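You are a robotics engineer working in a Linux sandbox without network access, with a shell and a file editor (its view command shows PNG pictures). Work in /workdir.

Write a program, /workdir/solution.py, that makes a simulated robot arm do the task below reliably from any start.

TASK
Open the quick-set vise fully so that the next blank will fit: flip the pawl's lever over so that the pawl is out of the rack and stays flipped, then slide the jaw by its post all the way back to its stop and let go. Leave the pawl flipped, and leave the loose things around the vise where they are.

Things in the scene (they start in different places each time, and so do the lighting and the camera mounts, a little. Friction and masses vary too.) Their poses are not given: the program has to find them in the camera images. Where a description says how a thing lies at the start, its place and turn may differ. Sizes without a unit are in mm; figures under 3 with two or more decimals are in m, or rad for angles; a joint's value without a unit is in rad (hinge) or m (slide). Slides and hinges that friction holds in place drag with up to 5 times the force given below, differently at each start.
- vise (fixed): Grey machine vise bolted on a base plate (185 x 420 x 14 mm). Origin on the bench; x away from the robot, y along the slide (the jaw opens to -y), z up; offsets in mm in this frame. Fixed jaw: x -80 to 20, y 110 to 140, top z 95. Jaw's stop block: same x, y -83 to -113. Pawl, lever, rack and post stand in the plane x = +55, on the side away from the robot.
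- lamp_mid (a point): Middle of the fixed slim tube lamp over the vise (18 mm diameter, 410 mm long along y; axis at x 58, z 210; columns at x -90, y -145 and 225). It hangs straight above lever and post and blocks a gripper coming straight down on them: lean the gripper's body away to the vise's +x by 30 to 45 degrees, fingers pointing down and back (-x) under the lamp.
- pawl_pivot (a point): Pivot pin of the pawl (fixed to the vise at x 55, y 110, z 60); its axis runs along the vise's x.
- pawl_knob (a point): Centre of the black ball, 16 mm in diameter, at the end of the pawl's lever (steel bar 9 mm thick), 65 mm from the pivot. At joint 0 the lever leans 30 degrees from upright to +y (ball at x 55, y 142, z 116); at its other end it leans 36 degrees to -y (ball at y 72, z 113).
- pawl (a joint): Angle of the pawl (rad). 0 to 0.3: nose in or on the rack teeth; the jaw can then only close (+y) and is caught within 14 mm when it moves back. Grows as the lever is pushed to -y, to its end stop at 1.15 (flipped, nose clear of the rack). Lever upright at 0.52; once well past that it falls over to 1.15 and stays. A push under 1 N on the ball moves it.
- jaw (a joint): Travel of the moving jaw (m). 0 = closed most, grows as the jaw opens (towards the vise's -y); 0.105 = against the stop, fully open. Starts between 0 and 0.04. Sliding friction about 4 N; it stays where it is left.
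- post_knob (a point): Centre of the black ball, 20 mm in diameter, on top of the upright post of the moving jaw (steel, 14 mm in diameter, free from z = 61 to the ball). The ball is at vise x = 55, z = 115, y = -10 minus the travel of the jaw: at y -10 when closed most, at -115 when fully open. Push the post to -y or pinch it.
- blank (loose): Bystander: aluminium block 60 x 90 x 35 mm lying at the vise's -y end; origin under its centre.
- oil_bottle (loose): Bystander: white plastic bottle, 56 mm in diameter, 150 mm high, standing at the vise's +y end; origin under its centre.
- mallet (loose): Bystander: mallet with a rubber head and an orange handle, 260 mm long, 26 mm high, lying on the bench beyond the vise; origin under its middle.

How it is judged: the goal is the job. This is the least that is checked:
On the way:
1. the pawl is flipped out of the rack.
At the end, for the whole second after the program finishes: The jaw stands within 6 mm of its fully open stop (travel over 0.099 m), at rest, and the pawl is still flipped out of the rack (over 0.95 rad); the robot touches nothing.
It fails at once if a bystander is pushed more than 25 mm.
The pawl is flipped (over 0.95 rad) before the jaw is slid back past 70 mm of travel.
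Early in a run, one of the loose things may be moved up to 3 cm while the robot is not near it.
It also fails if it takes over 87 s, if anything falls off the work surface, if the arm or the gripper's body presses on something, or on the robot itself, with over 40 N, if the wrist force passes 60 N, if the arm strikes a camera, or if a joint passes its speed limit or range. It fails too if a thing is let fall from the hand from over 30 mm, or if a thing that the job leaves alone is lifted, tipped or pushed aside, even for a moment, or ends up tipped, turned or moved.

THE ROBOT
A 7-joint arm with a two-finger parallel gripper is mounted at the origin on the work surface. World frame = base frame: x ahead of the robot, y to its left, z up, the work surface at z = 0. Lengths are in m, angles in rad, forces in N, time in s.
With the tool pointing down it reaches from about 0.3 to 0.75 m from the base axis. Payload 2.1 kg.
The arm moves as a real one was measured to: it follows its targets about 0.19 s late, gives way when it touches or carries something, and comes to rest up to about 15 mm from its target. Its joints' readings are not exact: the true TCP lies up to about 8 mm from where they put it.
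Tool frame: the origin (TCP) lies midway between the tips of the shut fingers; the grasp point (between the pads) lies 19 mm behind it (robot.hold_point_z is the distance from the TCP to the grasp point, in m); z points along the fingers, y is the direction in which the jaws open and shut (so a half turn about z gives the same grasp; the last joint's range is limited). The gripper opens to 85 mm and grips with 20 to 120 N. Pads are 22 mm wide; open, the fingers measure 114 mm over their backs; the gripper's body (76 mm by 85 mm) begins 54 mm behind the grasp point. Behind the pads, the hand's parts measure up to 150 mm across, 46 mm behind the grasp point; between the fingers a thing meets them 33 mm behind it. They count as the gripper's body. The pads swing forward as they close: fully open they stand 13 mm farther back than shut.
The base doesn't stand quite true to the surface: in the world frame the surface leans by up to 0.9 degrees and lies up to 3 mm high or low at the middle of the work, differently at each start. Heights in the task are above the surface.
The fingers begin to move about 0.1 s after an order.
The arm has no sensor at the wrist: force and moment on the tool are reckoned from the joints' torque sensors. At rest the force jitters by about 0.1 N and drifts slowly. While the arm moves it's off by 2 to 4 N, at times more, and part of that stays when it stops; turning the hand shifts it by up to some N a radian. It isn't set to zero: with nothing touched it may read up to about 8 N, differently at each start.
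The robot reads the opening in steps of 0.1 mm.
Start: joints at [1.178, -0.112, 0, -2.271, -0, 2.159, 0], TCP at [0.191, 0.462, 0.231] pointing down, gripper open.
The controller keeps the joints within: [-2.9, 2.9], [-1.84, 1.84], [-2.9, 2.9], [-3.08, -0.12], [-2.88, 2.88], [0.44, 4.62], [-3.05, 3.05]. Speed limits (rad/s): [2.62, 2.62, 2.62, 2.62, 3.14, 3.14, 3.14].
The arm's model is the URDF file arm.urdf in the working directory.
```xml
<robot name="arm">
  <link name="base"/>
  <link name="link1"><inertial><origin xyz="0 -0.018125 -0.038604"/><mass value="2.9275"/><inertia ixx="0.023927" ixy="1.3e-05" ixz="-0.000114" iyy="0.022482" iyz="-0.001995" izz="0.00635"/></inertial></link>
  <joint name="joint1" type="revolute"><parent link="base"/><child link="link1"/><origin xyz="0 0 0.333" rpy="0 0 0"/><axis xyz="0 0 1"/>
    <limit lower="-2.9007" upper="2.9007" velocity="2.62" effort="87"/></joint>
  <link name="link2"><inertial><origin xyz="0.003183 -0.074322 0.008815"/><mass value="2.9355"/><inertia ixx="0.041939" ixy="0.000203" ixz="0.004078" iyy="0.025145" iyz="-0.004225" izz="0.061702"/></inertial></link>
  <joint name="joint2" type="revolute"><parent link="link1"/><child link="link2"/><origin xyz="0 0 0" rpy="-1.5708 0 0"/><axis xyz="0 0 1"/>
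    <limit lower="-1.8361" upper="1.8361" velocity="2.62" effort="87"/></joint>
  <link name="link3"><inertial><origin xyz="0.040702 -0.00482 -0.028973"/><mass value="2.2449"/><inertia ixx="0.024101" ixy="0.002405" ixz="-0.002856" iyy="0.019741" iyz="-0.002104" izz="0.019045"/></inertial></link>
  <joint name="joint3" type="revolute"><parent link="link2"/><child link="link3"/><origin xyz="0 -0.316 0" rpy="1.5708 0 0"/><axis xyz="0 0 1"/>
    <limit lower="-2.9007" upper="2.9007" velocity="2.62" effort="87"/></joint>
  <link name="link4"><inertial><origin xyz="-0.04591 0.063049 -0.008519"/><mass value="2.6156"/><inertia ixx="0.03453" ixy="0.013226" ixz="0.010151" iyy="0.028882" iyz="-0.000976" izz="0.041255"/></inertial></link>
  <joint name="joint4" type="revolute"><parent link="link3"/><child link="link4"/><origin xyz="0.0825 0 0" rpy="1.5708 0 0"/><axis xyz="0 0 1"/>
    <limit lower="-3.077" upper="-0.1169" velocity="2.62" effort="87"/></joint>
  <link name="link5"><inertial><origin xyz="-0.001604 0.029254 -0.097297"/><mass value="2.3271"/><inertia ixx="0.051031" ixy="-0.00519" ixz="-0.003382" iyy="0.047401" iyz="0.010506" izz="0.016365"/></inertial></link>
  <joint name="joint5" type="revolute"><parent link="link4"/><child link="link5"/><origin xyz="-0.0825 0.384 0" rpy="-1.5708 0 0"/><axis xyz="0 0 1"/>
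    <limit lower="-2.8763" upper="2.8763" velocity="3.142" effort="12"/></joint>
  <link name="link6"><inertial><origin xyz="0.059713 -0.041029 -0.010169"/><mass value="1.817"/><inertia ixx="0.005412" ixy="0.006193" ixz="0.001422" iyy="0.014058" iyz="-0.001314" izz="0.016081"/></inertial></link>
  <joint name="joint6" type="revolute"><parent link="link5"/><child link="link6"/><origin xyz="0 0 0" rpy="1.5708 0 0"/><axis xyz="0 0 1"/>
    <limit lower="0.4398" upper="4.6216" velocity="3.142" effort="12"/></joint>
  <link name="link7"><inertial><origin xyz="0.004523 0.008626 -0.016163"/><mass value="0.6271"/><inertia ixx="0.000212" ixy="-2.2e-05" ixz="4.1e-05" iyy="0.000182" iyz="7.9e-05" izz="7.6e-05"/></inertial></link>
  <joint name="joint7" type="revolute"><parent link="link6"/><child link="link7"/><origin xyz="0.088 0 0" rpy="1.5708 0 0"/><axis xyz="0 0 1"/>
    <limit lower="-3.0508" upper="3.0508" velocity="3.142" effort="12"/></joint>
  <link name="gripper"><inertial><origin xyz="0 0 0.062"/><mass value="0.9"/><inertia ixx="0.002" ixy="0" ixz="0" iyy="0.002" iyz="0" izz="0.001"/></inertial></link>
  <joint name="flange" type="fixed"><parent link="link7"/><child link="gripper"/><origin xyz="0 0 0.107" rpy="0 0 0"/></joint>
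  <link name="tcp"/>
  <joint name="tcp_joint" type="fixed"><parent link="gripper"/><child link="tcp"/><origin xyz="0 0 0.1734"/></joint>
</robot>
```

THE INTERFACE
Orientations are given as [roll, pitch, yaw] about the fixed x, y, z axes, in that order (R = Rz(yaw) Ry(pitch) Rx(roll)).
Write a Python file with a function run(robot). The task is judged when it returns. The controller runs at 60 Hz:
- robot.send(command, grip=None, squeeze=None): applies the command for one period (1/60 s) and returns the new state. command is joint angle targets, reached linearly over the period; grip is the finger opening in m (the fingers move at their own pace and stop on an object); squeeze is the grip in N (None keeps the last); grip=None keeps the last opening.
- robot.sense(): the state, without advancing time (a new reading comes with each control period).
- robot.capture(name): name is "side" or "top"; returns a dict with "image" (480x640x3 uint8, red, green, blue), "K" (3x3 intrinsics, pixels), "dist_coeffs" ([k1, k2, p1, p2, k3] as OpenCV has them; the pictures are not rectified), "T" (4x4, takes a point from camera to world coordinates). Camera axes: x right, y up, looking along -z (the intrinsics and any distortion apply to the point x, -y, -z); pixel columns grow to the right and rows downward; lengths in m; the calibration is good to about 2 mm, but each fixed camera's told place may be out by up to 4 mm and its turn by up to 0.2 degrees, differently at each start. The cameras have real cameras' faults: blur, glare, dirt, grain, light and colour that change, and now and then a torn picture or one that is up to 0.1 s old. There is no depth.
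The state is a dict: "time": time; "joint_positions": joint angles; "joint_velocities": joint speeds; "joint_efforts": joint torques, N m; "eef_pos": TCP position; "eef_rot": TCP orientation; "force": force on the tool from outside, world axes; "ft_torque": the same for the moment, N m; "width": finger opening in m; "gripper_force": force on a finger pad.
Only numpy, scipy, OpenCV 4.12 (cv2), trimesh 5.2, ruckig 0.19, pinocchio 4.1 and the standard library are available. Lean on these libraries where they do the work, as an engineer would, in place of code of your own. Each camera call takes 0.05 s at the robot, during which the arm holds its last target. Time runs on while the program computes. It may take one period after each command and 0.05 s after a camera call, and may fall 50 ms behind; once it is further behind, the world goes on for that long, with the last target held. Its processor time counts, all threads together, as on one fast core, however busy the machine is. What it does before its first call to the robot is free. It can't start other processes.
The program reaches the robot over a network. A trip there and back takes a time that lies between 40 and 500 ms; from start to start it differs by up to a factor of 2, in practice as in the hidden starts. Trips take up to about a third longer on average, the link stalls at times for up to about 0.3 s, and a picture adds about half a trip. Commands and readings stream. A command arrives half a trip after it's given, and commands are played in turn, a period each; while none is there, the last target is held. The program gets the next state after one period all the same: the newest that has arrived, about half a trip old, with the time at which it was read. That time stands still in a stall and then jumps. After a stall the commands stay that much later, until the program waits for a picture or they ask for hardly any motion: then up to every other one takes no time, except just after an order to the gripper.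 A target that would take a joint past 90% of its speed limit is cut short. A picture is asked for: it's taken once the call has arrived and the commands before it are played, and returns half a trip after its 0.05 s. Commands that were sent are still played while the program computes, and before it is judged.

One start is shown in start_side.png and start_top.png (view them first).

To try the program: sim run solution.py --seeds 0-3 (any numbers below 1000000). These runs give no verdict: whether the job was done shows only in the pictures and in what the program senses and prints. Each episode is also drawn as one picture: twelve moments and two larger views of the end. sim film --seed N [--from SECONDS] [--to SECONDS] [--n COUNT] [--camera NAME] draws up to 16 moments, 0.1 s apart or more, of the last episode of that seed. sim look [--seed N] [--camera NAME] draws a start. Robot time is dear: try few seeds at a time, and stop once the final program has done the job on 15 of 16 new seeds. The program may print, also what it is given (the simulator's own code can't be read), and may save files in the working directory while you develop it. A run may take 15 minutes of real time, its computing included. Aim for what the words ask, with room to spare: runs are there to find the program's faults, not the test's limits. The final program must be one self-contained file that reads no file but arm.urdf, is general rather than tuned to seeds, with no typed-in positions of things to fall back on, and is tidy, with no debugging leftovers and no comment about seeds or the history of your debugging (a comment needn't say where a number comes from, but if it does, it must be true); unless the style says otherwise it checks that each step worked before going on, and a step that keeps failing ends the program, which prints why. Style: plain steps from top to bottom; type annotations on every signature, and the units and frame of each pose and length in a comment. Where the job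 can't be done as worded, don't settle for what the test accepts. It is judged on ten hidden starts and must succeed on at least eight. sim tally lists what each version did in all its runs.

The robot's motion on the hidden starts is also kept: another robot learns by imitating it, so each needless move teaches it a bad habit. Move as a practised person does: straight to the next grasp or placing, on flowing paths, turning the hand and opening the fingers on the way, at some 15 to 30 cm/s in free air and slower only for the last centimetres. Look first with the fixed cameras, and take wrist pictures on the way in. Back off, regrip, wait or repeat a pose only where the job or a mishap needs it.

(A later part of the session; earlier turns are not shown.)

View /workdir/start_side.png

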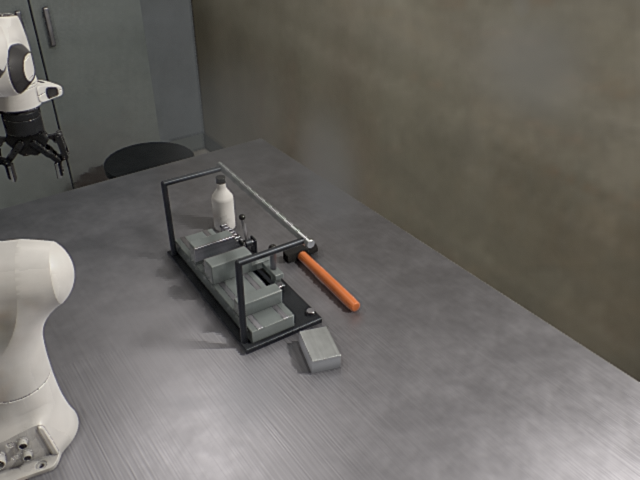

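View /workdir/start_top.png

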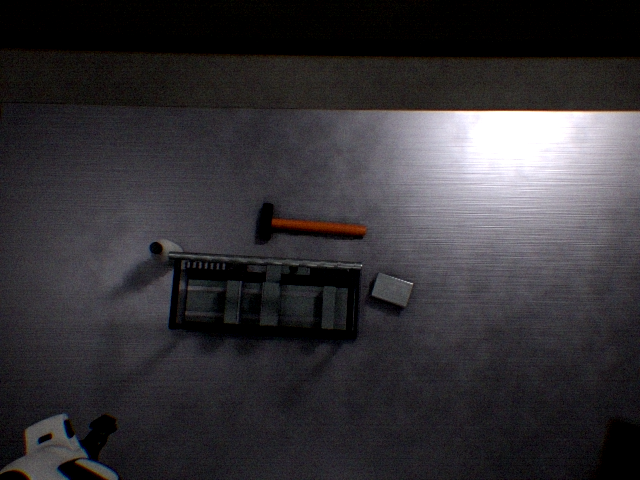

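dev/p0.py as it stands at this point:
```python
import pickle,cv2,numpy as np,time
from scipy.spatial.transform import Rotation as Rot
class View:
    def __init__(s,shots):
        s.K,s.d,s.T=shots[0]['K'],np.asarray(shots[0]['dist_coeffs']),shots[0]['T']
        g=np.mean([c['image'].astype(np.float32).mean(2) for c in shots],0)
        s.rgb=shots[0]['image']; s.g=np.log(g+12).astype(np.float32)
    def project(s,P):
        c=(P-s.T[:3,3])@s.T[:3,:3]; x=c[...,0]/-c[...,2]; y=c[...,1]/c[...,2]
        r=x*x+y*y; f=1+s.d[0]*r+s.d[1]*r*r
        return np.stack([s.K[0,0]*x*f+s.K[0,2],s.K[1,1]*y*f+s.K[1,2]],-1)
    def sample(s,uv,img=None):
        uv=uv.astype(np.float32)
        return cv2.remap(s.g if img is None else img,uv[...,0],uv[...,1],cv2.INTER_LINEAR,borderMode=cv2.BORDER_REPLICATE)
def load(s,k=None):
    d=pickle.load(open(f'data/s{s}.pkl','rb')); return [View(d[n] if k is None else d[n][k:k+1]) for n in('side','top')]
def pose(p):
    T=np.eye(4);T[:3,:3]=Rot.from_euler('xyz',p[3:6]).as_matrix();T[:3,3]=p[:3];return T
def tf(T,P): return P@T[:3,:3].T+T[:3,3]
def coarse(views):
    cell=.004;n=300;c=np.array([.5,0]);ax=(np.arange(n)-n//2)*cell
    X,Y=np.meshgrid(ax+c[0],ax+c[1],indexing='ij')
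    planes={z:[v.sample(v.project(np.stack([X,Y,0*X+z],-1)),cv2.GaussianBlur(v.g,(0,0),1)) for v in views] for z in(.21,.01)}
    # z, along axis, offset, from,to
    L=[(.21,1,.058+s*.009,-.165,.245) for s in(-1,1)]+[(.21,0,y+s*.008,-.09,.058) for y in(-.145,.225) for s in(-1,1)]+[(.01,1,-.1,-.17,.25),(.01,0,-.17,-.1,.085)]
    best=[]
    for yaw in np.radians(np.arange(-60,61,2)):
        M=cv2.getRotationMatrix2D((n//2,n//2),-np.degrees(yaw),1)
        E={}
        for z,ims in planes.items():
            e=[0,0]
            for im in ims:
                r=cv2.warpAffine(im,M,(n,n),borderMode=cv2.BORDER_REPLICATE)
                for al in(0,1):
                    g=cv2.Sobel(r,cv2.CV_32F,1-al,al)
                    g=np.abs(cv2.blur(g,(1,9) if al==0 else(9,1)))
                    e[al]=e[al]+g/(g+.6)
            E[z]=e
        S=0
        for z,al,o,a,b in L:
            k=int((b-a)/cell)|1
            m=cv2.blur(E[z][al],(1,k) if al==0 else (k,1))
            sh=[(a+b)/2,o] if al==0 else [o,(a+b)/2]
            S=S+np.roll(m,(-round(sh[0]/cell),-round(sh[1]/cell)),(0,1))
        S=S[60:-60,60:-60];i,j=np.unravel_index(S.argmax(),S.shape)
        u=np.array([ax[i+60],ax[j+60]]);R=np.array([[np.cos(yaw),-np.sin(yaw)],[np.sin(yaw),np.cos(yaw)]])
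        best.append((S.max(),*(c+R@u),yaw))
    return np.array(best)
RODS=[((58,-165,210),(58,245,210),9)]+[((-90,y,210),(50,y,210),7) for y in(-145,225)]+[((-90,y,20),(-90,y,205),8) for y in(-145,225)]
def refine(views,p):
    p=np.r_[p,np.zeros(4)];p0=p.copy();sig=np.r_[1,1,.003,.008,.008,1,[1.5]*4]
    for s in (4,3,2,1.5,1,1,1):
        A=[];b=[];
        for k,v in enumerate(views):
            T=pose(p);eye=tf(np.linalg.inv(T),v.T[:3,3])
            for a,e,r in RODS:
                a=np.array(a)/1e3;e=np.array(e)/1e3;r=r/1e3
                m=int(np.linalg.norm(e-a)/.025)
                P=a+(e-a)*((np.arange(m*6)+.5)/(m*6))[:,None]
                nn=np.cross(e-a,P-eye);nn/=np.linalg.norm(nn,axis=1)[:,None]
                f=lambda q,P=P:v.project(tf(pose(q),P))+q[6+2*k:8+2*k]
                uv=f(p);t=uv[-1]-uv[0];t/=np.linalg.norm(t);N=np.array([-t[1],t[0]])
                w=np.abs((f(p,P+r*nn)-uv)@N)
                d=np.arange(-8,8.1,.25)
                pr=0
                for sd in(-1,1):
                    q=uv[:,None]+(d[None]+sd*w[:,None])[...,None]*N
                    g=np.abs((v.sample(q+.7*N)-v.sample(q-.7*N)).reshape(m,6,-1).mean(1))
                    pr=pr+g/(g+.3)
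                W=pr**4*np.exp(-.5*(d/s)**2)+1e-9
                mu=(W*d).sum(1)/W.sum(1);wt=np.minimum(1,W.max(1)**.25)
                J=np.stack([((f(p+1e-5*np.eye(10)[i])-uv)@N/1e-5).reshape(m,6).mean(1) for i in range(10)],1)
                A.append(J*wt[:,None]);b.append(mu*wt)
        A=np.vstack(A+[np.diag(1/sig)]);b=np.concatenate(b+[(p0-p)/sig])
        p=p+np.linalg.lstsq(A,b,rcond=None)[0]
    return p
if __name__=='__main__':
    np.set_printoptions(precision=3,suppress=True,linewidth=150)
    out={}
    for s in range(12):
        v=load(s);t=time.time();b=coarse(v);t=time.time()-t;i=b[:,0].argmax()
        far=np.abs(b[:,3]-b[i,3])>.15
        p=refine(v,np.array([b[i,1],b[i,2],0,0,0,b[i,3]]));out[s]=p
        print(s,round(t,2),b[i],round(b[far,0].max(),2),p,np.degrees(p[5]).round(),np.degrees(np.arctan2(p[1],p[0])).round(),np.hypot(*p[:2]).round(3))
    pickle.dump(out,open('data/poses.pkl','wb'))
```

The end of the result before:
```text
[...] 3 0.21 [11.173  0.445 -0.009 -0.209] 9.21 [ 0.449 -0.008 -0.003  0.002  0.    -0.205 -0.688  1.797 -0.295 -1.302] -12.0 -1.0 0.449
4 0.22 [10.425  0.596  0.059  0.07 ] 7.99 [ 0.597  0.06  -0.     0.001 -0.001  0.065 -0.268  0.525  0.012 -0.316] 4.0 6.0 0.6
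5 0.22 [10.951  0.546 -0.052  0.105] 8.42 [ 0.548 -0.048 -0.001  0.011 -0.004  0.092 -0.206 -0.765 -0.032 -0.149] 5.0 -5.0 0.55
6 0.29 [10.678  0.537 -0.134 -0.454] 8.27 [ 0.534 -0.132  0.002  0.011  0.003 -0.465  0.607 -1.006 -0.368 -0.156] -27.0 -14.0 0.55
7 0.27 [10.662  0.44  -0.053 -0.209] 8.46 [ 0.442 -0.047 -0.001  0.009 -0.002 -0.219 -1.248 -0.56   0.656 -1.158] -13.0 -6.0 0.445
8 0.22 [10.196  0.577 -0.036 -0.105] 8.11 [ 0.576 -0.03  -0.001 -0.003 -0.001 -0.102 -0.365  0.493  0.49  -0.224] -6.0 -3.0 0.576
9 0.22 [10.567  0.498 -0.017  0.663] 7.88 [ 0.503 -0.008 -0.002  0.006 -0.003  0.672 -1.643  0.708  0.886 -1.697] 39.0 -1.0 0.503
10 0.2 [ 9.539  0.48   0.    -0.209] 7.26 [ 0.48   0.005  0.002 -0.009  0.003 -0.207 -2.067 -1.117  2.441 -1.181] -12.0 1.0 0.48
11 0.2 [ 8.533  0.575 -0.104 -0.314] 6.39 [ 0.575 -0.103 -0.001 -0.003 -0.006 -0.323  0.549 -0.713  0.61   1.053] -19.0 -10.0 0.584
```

```bash
cd /workdir; cat > dev/rect.py <<'E'
import sys;sys.path.insert(0,'dev')
from p0 import *
P=pickle.load(open('data/poses.pkl','rb'))
V={s:load(s) for s in range(12)}
Z=2
def rect(k,plane,val,seeds,r1,r2):
    a,b=np.meshgrid(np.arange(r1[0],r1[1],1/Z),np.arange(r2[1],r2[0],-1/Z))
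    pts={'z':np.stack([b,-a,0*a+val],-1),'x':np.stack([0*a+val,-a,b],-1)}[plane]/1e3
    ims=[]
    for s in seeds:
        v=V[s][k];g=v.sample(v.project(tf(pose(P[s]),pts))+P[s][6+2*k:8+2*k]);ims.append((g-g.mean())/g.std())
    im=np.clip(np.mean(ims,0)*55+128,0,255).astype(np.uint8);im=cv2.cvtColor(im,cv2.COLOR_GRAY2BGR)
    for y in range(-250,300,50):
        u=int((-y-r1[0])*Z);cv2.line(im,(u,0),(u,im.shape[0]),(0,200,0),1) if 0 else None
        cv2.putText(im,str(y),(u,22),0,.4,(0,0,255))
        for x in range(-150,250,50): cv2.circle(im,(u,int((r2[1]-x)*Z)),1,(0,0,255),-1)
    for x in range(-150,250,50): cv2.putText(im,str(x),(0,int((r2[1]-x)*Z)),0,.4,(0,0,255))
    cv2.putText(im,f'{plane}={val}',(40,40),0,.6,(255,0,0),2)
    return im
A=range(12);R=((-270,200),(-120,110))
rows=[np.hstack([rect(1,'z',z,A,*R),rect(0,'z',z,A,*R)]) for z in(14,45,95)]
rows.append(np.hstack([rect(0,'x',-80,[9],(-270,200),(-20,150)),rect(0,'x',55,[9],(-270,200),(-20,150))]))
cv2.imwrite('pics/r.png',np.vstack(rows))
E
python dev/rect.py
```

View /workdir/pics/r.png

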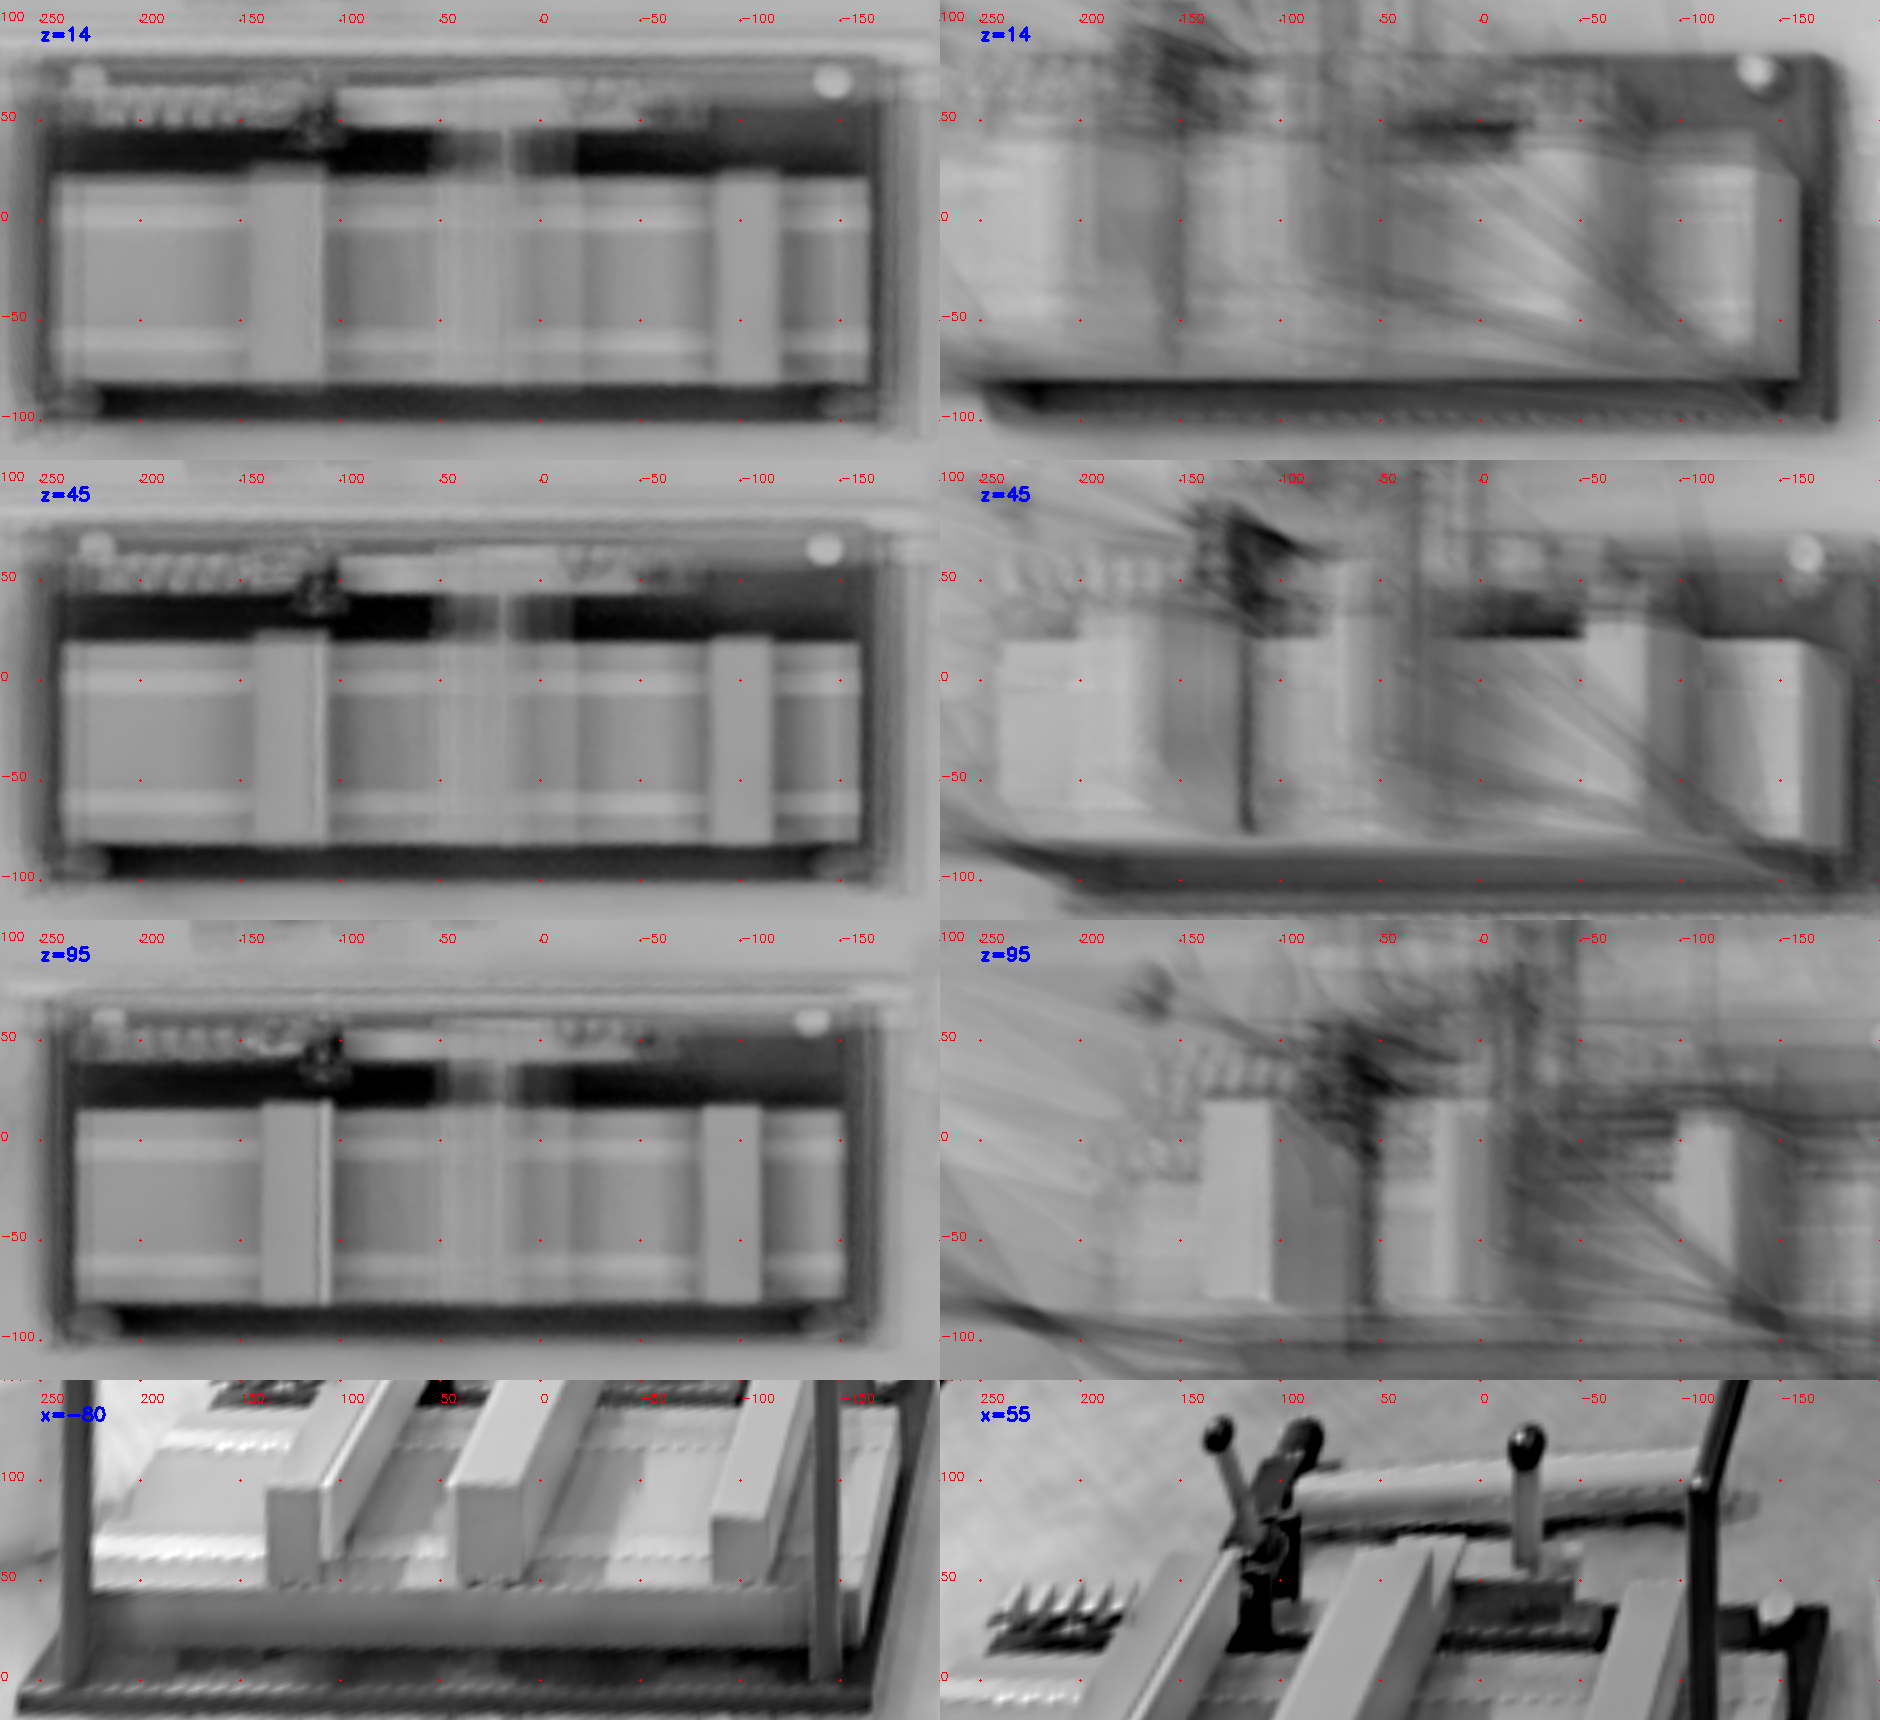

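```bash
cd /workdir; cat > dev/reach.py <<'E'
import sys;sys.path.insert(0,'dev')
from p0 import *
P=pickle.load(open('data/poses.pkl','rb'))
for i,p in enumerate([(0.6,0.1,0),(0.62,0.06,0),(0.6,0.06,-.4),(0.6,-.16,.4),(0.6,0.06,.6)]): P[100+i]=np.array([p[0],p[1],0,0,0,p[2]])
def wd(T,tcp,th,ph):
    th,ph=np.radians([th,ph]);up=T[:3,:3]@np.array([np.sin(th)*np.cos(ph),np.sin(ph),np.cos(th)*np.cos(ph)])
    F=tf(T,np.array(tcp)/1e3)+.2804*up-[0,0,.333];a=F@up;b=np.sqrt(F@F-a*a)
    return np.hypot(a,b-.088)
for s,p in P.items():
    T=pose(p);r=[]
    for y in(165,30,-105):
        r.append([max([th for th in range(0,46) if wd(T,(47,y,96),th,ph)<.708],default=-1) for ph in(-30,-20,-10,0,10,20,30)])
    print(s,*r)
E
python dev/reach.py
```

```text
0 [45, 45, 45, 45, 45, 45, 45] [45, 45, 45, 45, 45, 45, 45] [45, 45, 45, 45, 45, 45, 45]
1 [44, 41, 39, 37, 36, 36, 36] [38, 37, 37, 38, 39, 41, 43] [26, 28, 31, 34, 37, 41, 45]
2 [45, 45, 45, 45, 45, 45, 45] [45, 45, 45, 45, 45, 45, 45] [45, 45, 45, 45, 45, 45, 45]
3 [45, 45, 45, 45, 45, 45, 44] [45, 45, 45, 45, 45, 45, 45] [45, 45, 45, 45, 45, 45, 45]
4 [34, 30, 27, 24, 22, 19, 16] [32, 30, 29, 28, 28, 27, 27] [25, 26, 27, 28, 29, 31, 33]
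5 [45, 44, 42, 41, 40, 40, 40] [39, 39, 39, 40, 42, 44, 45] [27, 29, 32, 35, 39, 43, 45]
6 [45, 41, 36, 31, 26, 22, 17] [45, 45, 41, 39, 37, 35, 33] [45, 43, 42, 42, 42, 42, 44]
7 [45, 45, 45, 45, 45, 45, 45] [45, 45, 45, 45, 45, 45, 45] [45, 45, 45, 45, 45, 45, 45]
8 [40, 35, 32, 29, 26, 23, 20] [38, 36, 34, 33, 32, 32, 32] [31, 31, 32, 33, 34, 36, 39]
9 [45, 45, 45, 45, 45, 45, 45] [45, 45, 45, 45, 45, 45, 45] [23, 32, 40, 45, 45, 45, 45]
10 [45, 45, 45, 45, 42, 38, 34] [45, 45, 45, 45, 45, 45, 45] [45, 45, 45, 45, 45, 45, 45]
11 [39, 34, 29, 25, 22, 18, 14] [39, 36, 34, 32, 30, 29, 28] [34, 34, 33, 33, 34, 35, 36]
100 [32, 28, 23, 20, 16, 12, 7] [34, 31, 28, 26, 25, 23, 21] [30, 29, 29, 29, 29, 29, 30]
101 [29, 25, 21, 18, 15, 11, 7] [28, 26, 25, 24, 22, 21, 20] [23, 23, 24, 24, 25, 26, 27]
102 [38, 29, 22, 15, 7, -1, -1] [45, 41, 35, 30, 25, 19, 14] [45, 45, 42, 39, 36, 34, 32]
103 [37, 39, 42, 45, 45, 45, 45] [17, 23, 29, 35, 41, 45, 45] [-1, -1, 9, 18, 26, 35, 45]
104 [38, 38, 40, 41, 44, 45, 45] [22, 26, 30, 34, 39, 44, 45] [1, 9, 16, 22, 28, 35, 44]
```

```bash
cd /workdir; cat > dev/air.py <<'E'
import pickle, numpy as np, pinocchio as pin
from scipy.spatial.transform import Rotation as Rot
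m=pin.buildModelFromUrdf('arm.urdf');d=m.createData();F=m.getFrameId('tcp')
def ik(q,p,R):
    for i in range(60):
        pin.framesForwardKinematics(m,d,q);M=d.oMf[F]
        e=np.r_[p-M.translation,pin.log3(R@M.rotation.T)]
        J=pin.computeFrameJacobian(m,d,q,F,pin.LOCAL_WORLD_ALIGNED)
        q=q+np.clip(J.T@np.linalg.solve(J@J.T+1e-4*np.eye(6),e),-.2,.2)
    return q
def Rl(th): return Rot.from_euler('y',th).as_matrix()@np.diag([1.,-1,-1])
qa=ik(np.array([.3,.3,0,-1.6,0,1.3,0]),np.array([.52,.15,.30]),Rl(.6))
qs=[(qa,2.5,1.)]
for p,T,h in (((.52,.07,.30),1,.7),((.56,.03,.33),.7,.0),((.52,.0,.30),.7,.7),((.52,-.12,.30),1.5,.7),((.52,-.10,.30),1,.5)):
    qs.append((ik(qs[-1][0],np.array(p),Rl(.6)),T,h))
def run(robot):
    s=robot.sense();q=s['joint_positions'];log=[]
    for qb,T,h in qs:
        n=int(T*60)
        for i in range(n+int(h*60)):
            u=min(1,(i+1)/n);u=u*u*u*(10-15*u+6*u*u);c=q+(qb-q)*u
            log.append((c,robot.send(c,grip=0.,squeeze=60)))
        q=qb
    c=robot.capture('side')
    name='data/air_%d.pkl'%int(abs(c['T'][0,3])*1e7);pickle.dump((log,c),open(name,'wb'));print(name)
E
sim run dev/air.py --seeds 0-1
cat > dev/plot.py <<'E'
import cv2,numpy as np
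COL=[(0,0,220),(0,160,0),(220,0,0),(0,160,200),(200,0,200),(160,160,0),(0,0,0)]
def plot(t,Y,title,w=900,h=260):
    Y=np.asarray(Y).reshape(len(t),-1);t=np.asarray(t);im=np.full((h,w,3),255,np.uint8);lo,hi=Y.min(),Y.max()+1e-9
    f=lambda y:(h-15-(y-lo)/(hi-lo)*(h-35));g=lambda x:50+(x-t[0])/(t[-1]-t[0])*(w-60)
    st=10**np.floor(np.log10((hi-lo)/2));st*=2 if (hi-lo)/st>10 else 1
    for y in np.arange(np.ceil(lo/st)*st,hi,st): cv2.line(im,(50,int(f(y))),(w,int(f(y))),(225,)*3);cv2.putText(im,'%.3g'%y,(0,int(f(y))+4),0,.4,(0,0,0))
    for x in np.arange(np.ceil(t[0]),t[-1]): cv2.line(im,(int(g(x)),0),(int(g(x)),h),(225,)*3);cv2.putText(im,'%d'%x,(int(g(x)),h-2),0,.4,(0,0,0))
    for k in range(Y.shape[1]): cv2.polylines(im,[np.stack([g(t),f(Y[:,k])],1).astype(np.int32)],False,COL[k%7],1,cv2.LINE_AA)
    cv2.putText(im,title,(60,14),0,.5,(0,0,0));return im
E
cat > dev/airp.py <<'E'
import sys,glob;sys.path.insert(0,'dev')
from air import *;from plot import *
cols=[]
def fk(q): pin.framesForwardKinematics(m,d,q);return d.oMf[F].translation.copy()
for f in sorted(glob.glob('data/air_*')):
    log,c=pickle.load(open(f,'rb'));C=np.array([l[0] for l in log]);S={k:np.array([l[1][k] for l in log]) for k in log[0][1]}
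    t=np.arange(len(C))/60;Q=S['joint_positions']
    e=[np.std((C[:-k]-Q[k:])[:200,0]) for k in range(1,80)];k=np.argmin(e)+1;print(f,'lag',k/60)
    Cd=np.vstack([np.repeat(C[:1],k,0),C[:-k]])
    G=np.array([pin.computeGeneralizedGravity(m,d,q).copy() for q in Q])
    cols.append(np.vstack([plot(t,C,'cmd'),plot(t,(Q-Cd)*1e3,'q - delayed cmd mrad'),plot(t,[(fk(a)-fk(b))*1e3 for a,b in zip(Q,Cd)],'tcp err mm'),plot(t,S['force'],'force'),plot(t,S['joint_efforts']-G,'tau-g'),plot(t,np.c_[S['time']-t,S['width']],'time-t, width')]))
cv2.imwrite('pics/p.png',np.hstack(cols))
E
python dev/airp.py
```

View /workdir/pics/p.png

```text
seed 0: ran (12.71 s)
  peaks (forces smoothed over 0.04 s; joint_speed as a share of its limit): {'wrist_N': 1.21, 'joint_speed': 0.32}
  printed:
    data/air_251071.pkl
seed 1: ran (12.85 s)
  peaks (forces smoothed over 0.04 s; joint_speed as a share of its limit): {'wrist_N': 1.12, 'joint_speed': 0.31}
  printed:
    data/air_152567.pkl
seed 0 drawn, picture: /workdir/pics/film_14_0.png
seed 1 drawn, picture: /workdir/pics/film_14_1.png
2 run
data/air_152567.pkl lag 0.65
data/air_251071.pkl lag 0.4666666666666667
```

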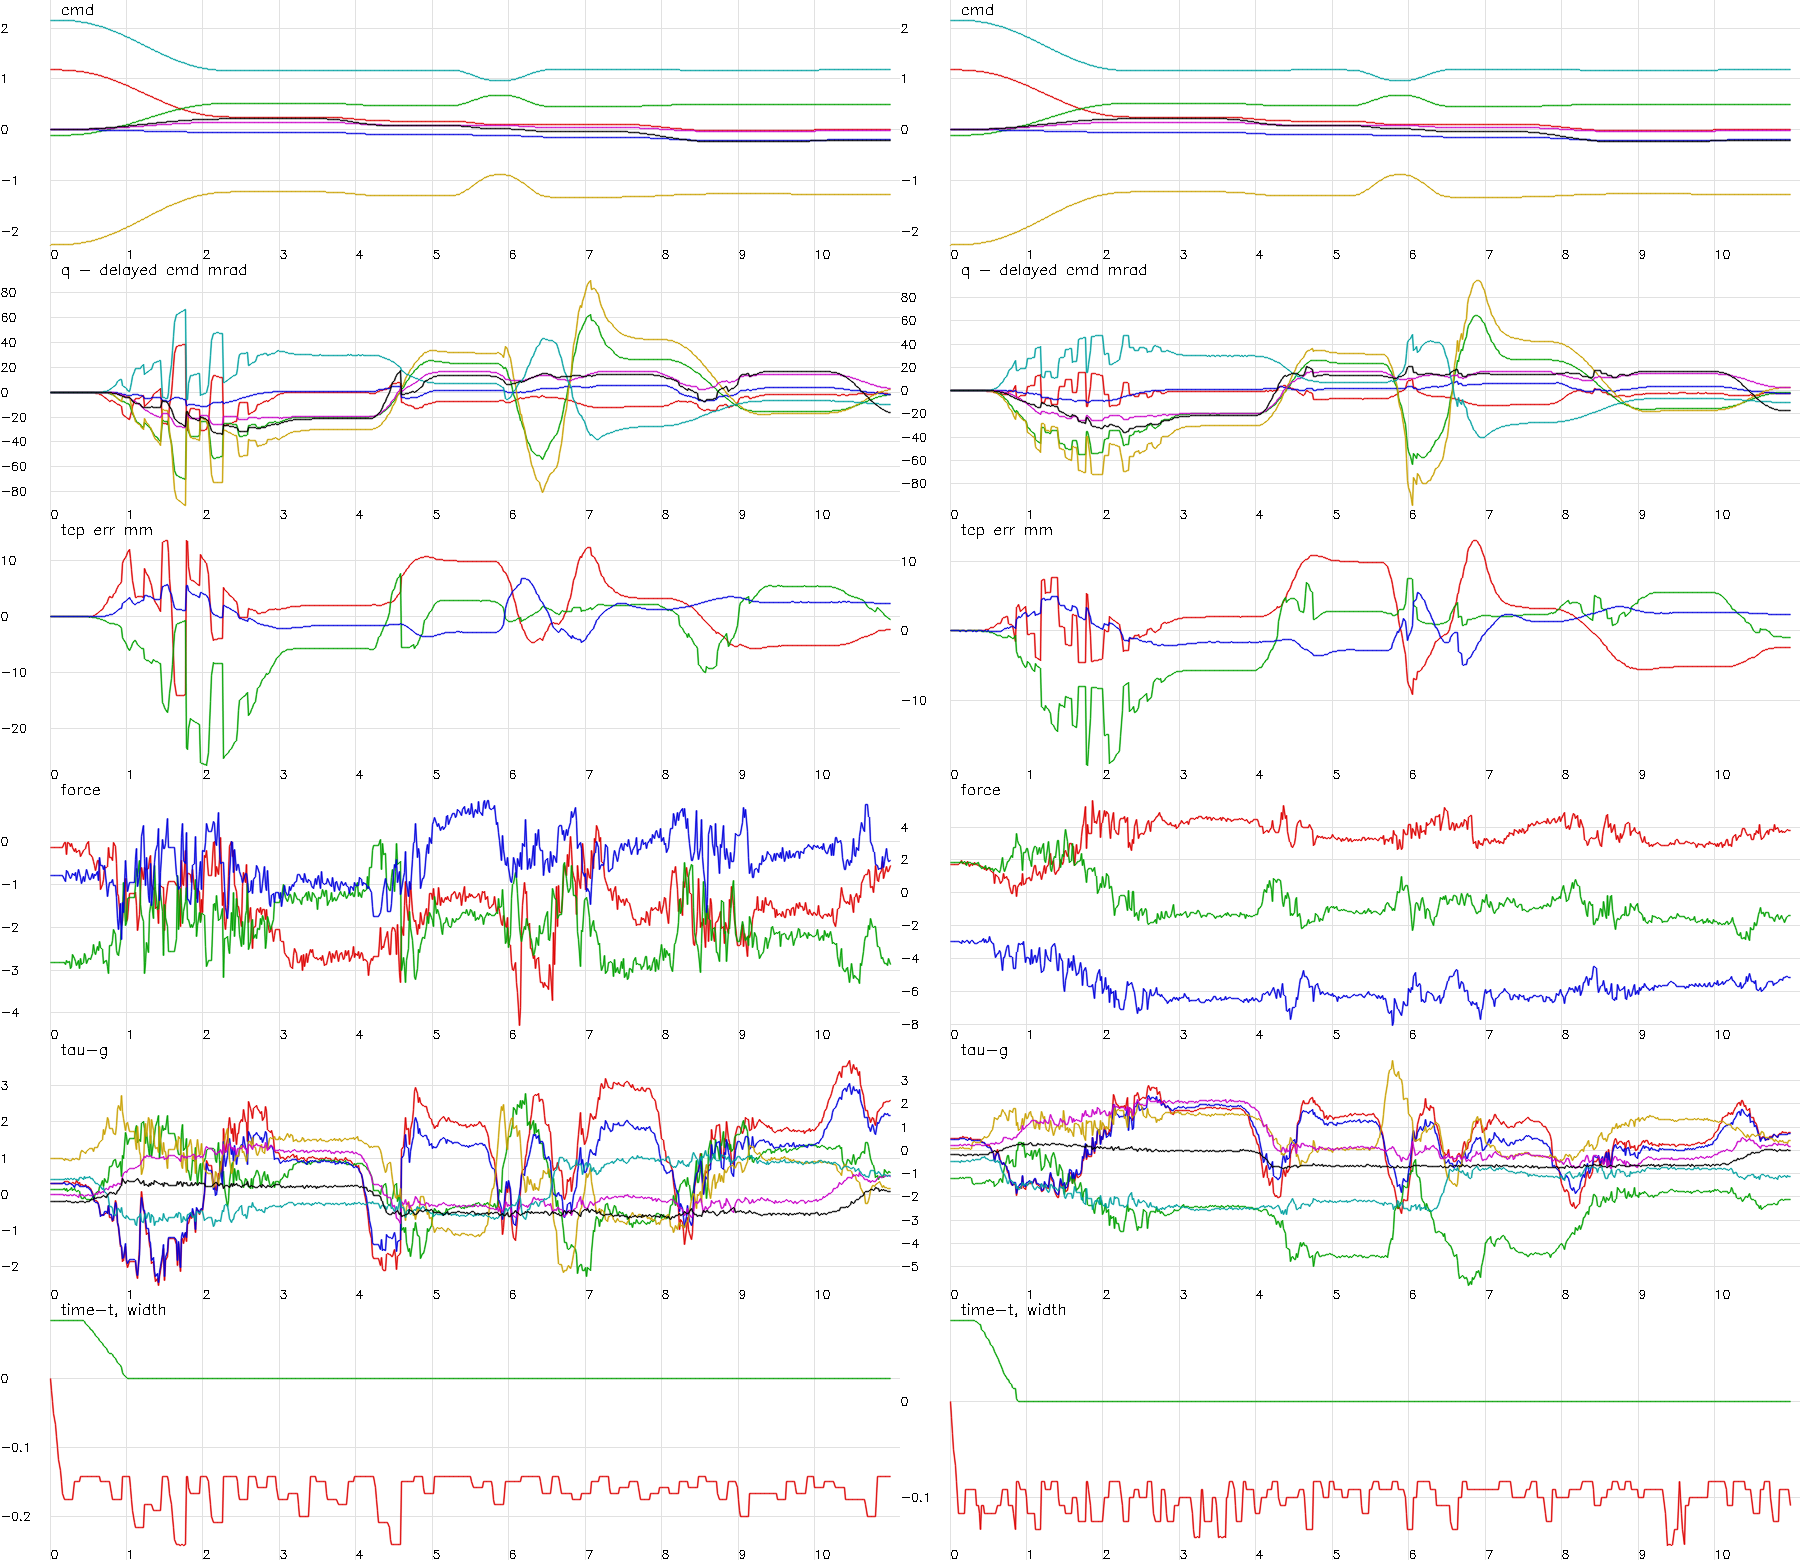

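```bash
cd /workdir; cat > dev/ident.py <<'E'
import sys,glob;sys.path.insert(0,'dev')
from air import *;from plot import *
np.set_printoptions(precision=2,suppress=True,linewidth=160)
cols=[]
for f in sorted(glob.glob('data/air_*')):
    log,c=pickle.load(open(f,'rb'));C=np.array([l[0] for l in log]);S={k:np.array([l[1][k] for l in log]) for k in log[0][1]}
    t=np.arange(1,len(C)+1)/60;ts,i=np.unique(S['time'],return_index=True);Q=S['joint_positions'][i];V=S['joint_velocities'][i]
    tau=S['joint_efforts'][i]-np.array([pin.computeGeneralizedGravity(m,d,q).copy() for q in Q])
    Js=[pin.computeFrameJacobian(m,d,q,F,pin.LOCAL_WORLD_ALIGNED).copy() for q in Q]
    res=[]
    for off in (0,.1734):
      for dl in np.arange(.05,.45,.02):
        Cd=np.stack([np.interp(ts-dl,t,C[:,j]) for j in range(7)],1);A=[]
        for q,v,cd,J in zip(Q,V,Cd,Js):
            pin.framesForwardKinematics(m,d,q);r=-off*d.oMf[F].rotation[:,2];J=J.copy();J[:3]+=np.cross(J[3:].T,r).T
            e=cd-q;L=J[:3].T@J[:3];W=J[3:].T@J[3:]
            A.append(np.c_[np.diag(e),L@e,W@e,-np.diag(v),-L@v,-W@v,np.eye(7)])
        A=np.vstack(A)[7*200:];b=tau.ravel()[7*200:];x=np.linalg.lstsq(A,b,rcond=None)[0];res.append((np.std(A@x-b),off,dl,x))
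    for off in (0,.1734):
        r=min([r for r in res if r[1]==off],key=lambda r:r[0]);print(r[:3],'\nK',r[3][:9],'\nD',r[3][9:18],'\nb',r[3][18:])
E
python dev/ident.py
```

View /workdir/pics/film_14_1.png

```text
(np.float64(0.3905608056392216), 0, np.float64(0.25000000000000006)) 
K [ 91.55  32.52  82.08  15.06  23.62  14.95  15.37 188.55   9.74] 
D [16.45  4.18 12.29  4.66  8.4   0.03  2.32  9.04 -3.19] 
b [ 1.58  0.33  1.77  0.35  0.46  0.39 -0.21]
(np.float64(0.34014192990381975), 0.1734, np.float64(0.29000000000000004)) 
K [ 58.37  25.07  53.18  25.95  26.47  20.07  12.71 348.78  14.13] 
D [ 7.36  5.33  3.73  6.27  2.06  1.53  1.66 28.83 -1.04] 
b [ 1.45  0.24  1.41  0.47  0.38  0.38 -0.22]
(np.float64(0.3127229372418757), 0, np.float64(0.21000000000000002)) 
K [ 88.13  48.51  80.64  18.79  39.19  18.75  16.38 280.21   2.89] 
D [13.67  9.63 10.26  4.86  8.75 -0.58  2.22 21.45  1.39] 
b [ 0.59 -3.08  1.04  0.87  0.69 -1.45 -0.4 ]
(np.float64(0.25727844901453023), 0.1734, np.float64(0.23000000000000004)) 
K [ 29.26  32.76  74.5   23.8   46.32  26.34  12.49 450.87   9.15] 
D [ 5.22  9.26 10.83  4.47  4.42  1.65  1.6  37.71  3.17] 
b [ 0.48 -3.19  0.61  0.94  0.64 -1.48 -0.4 ]
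```

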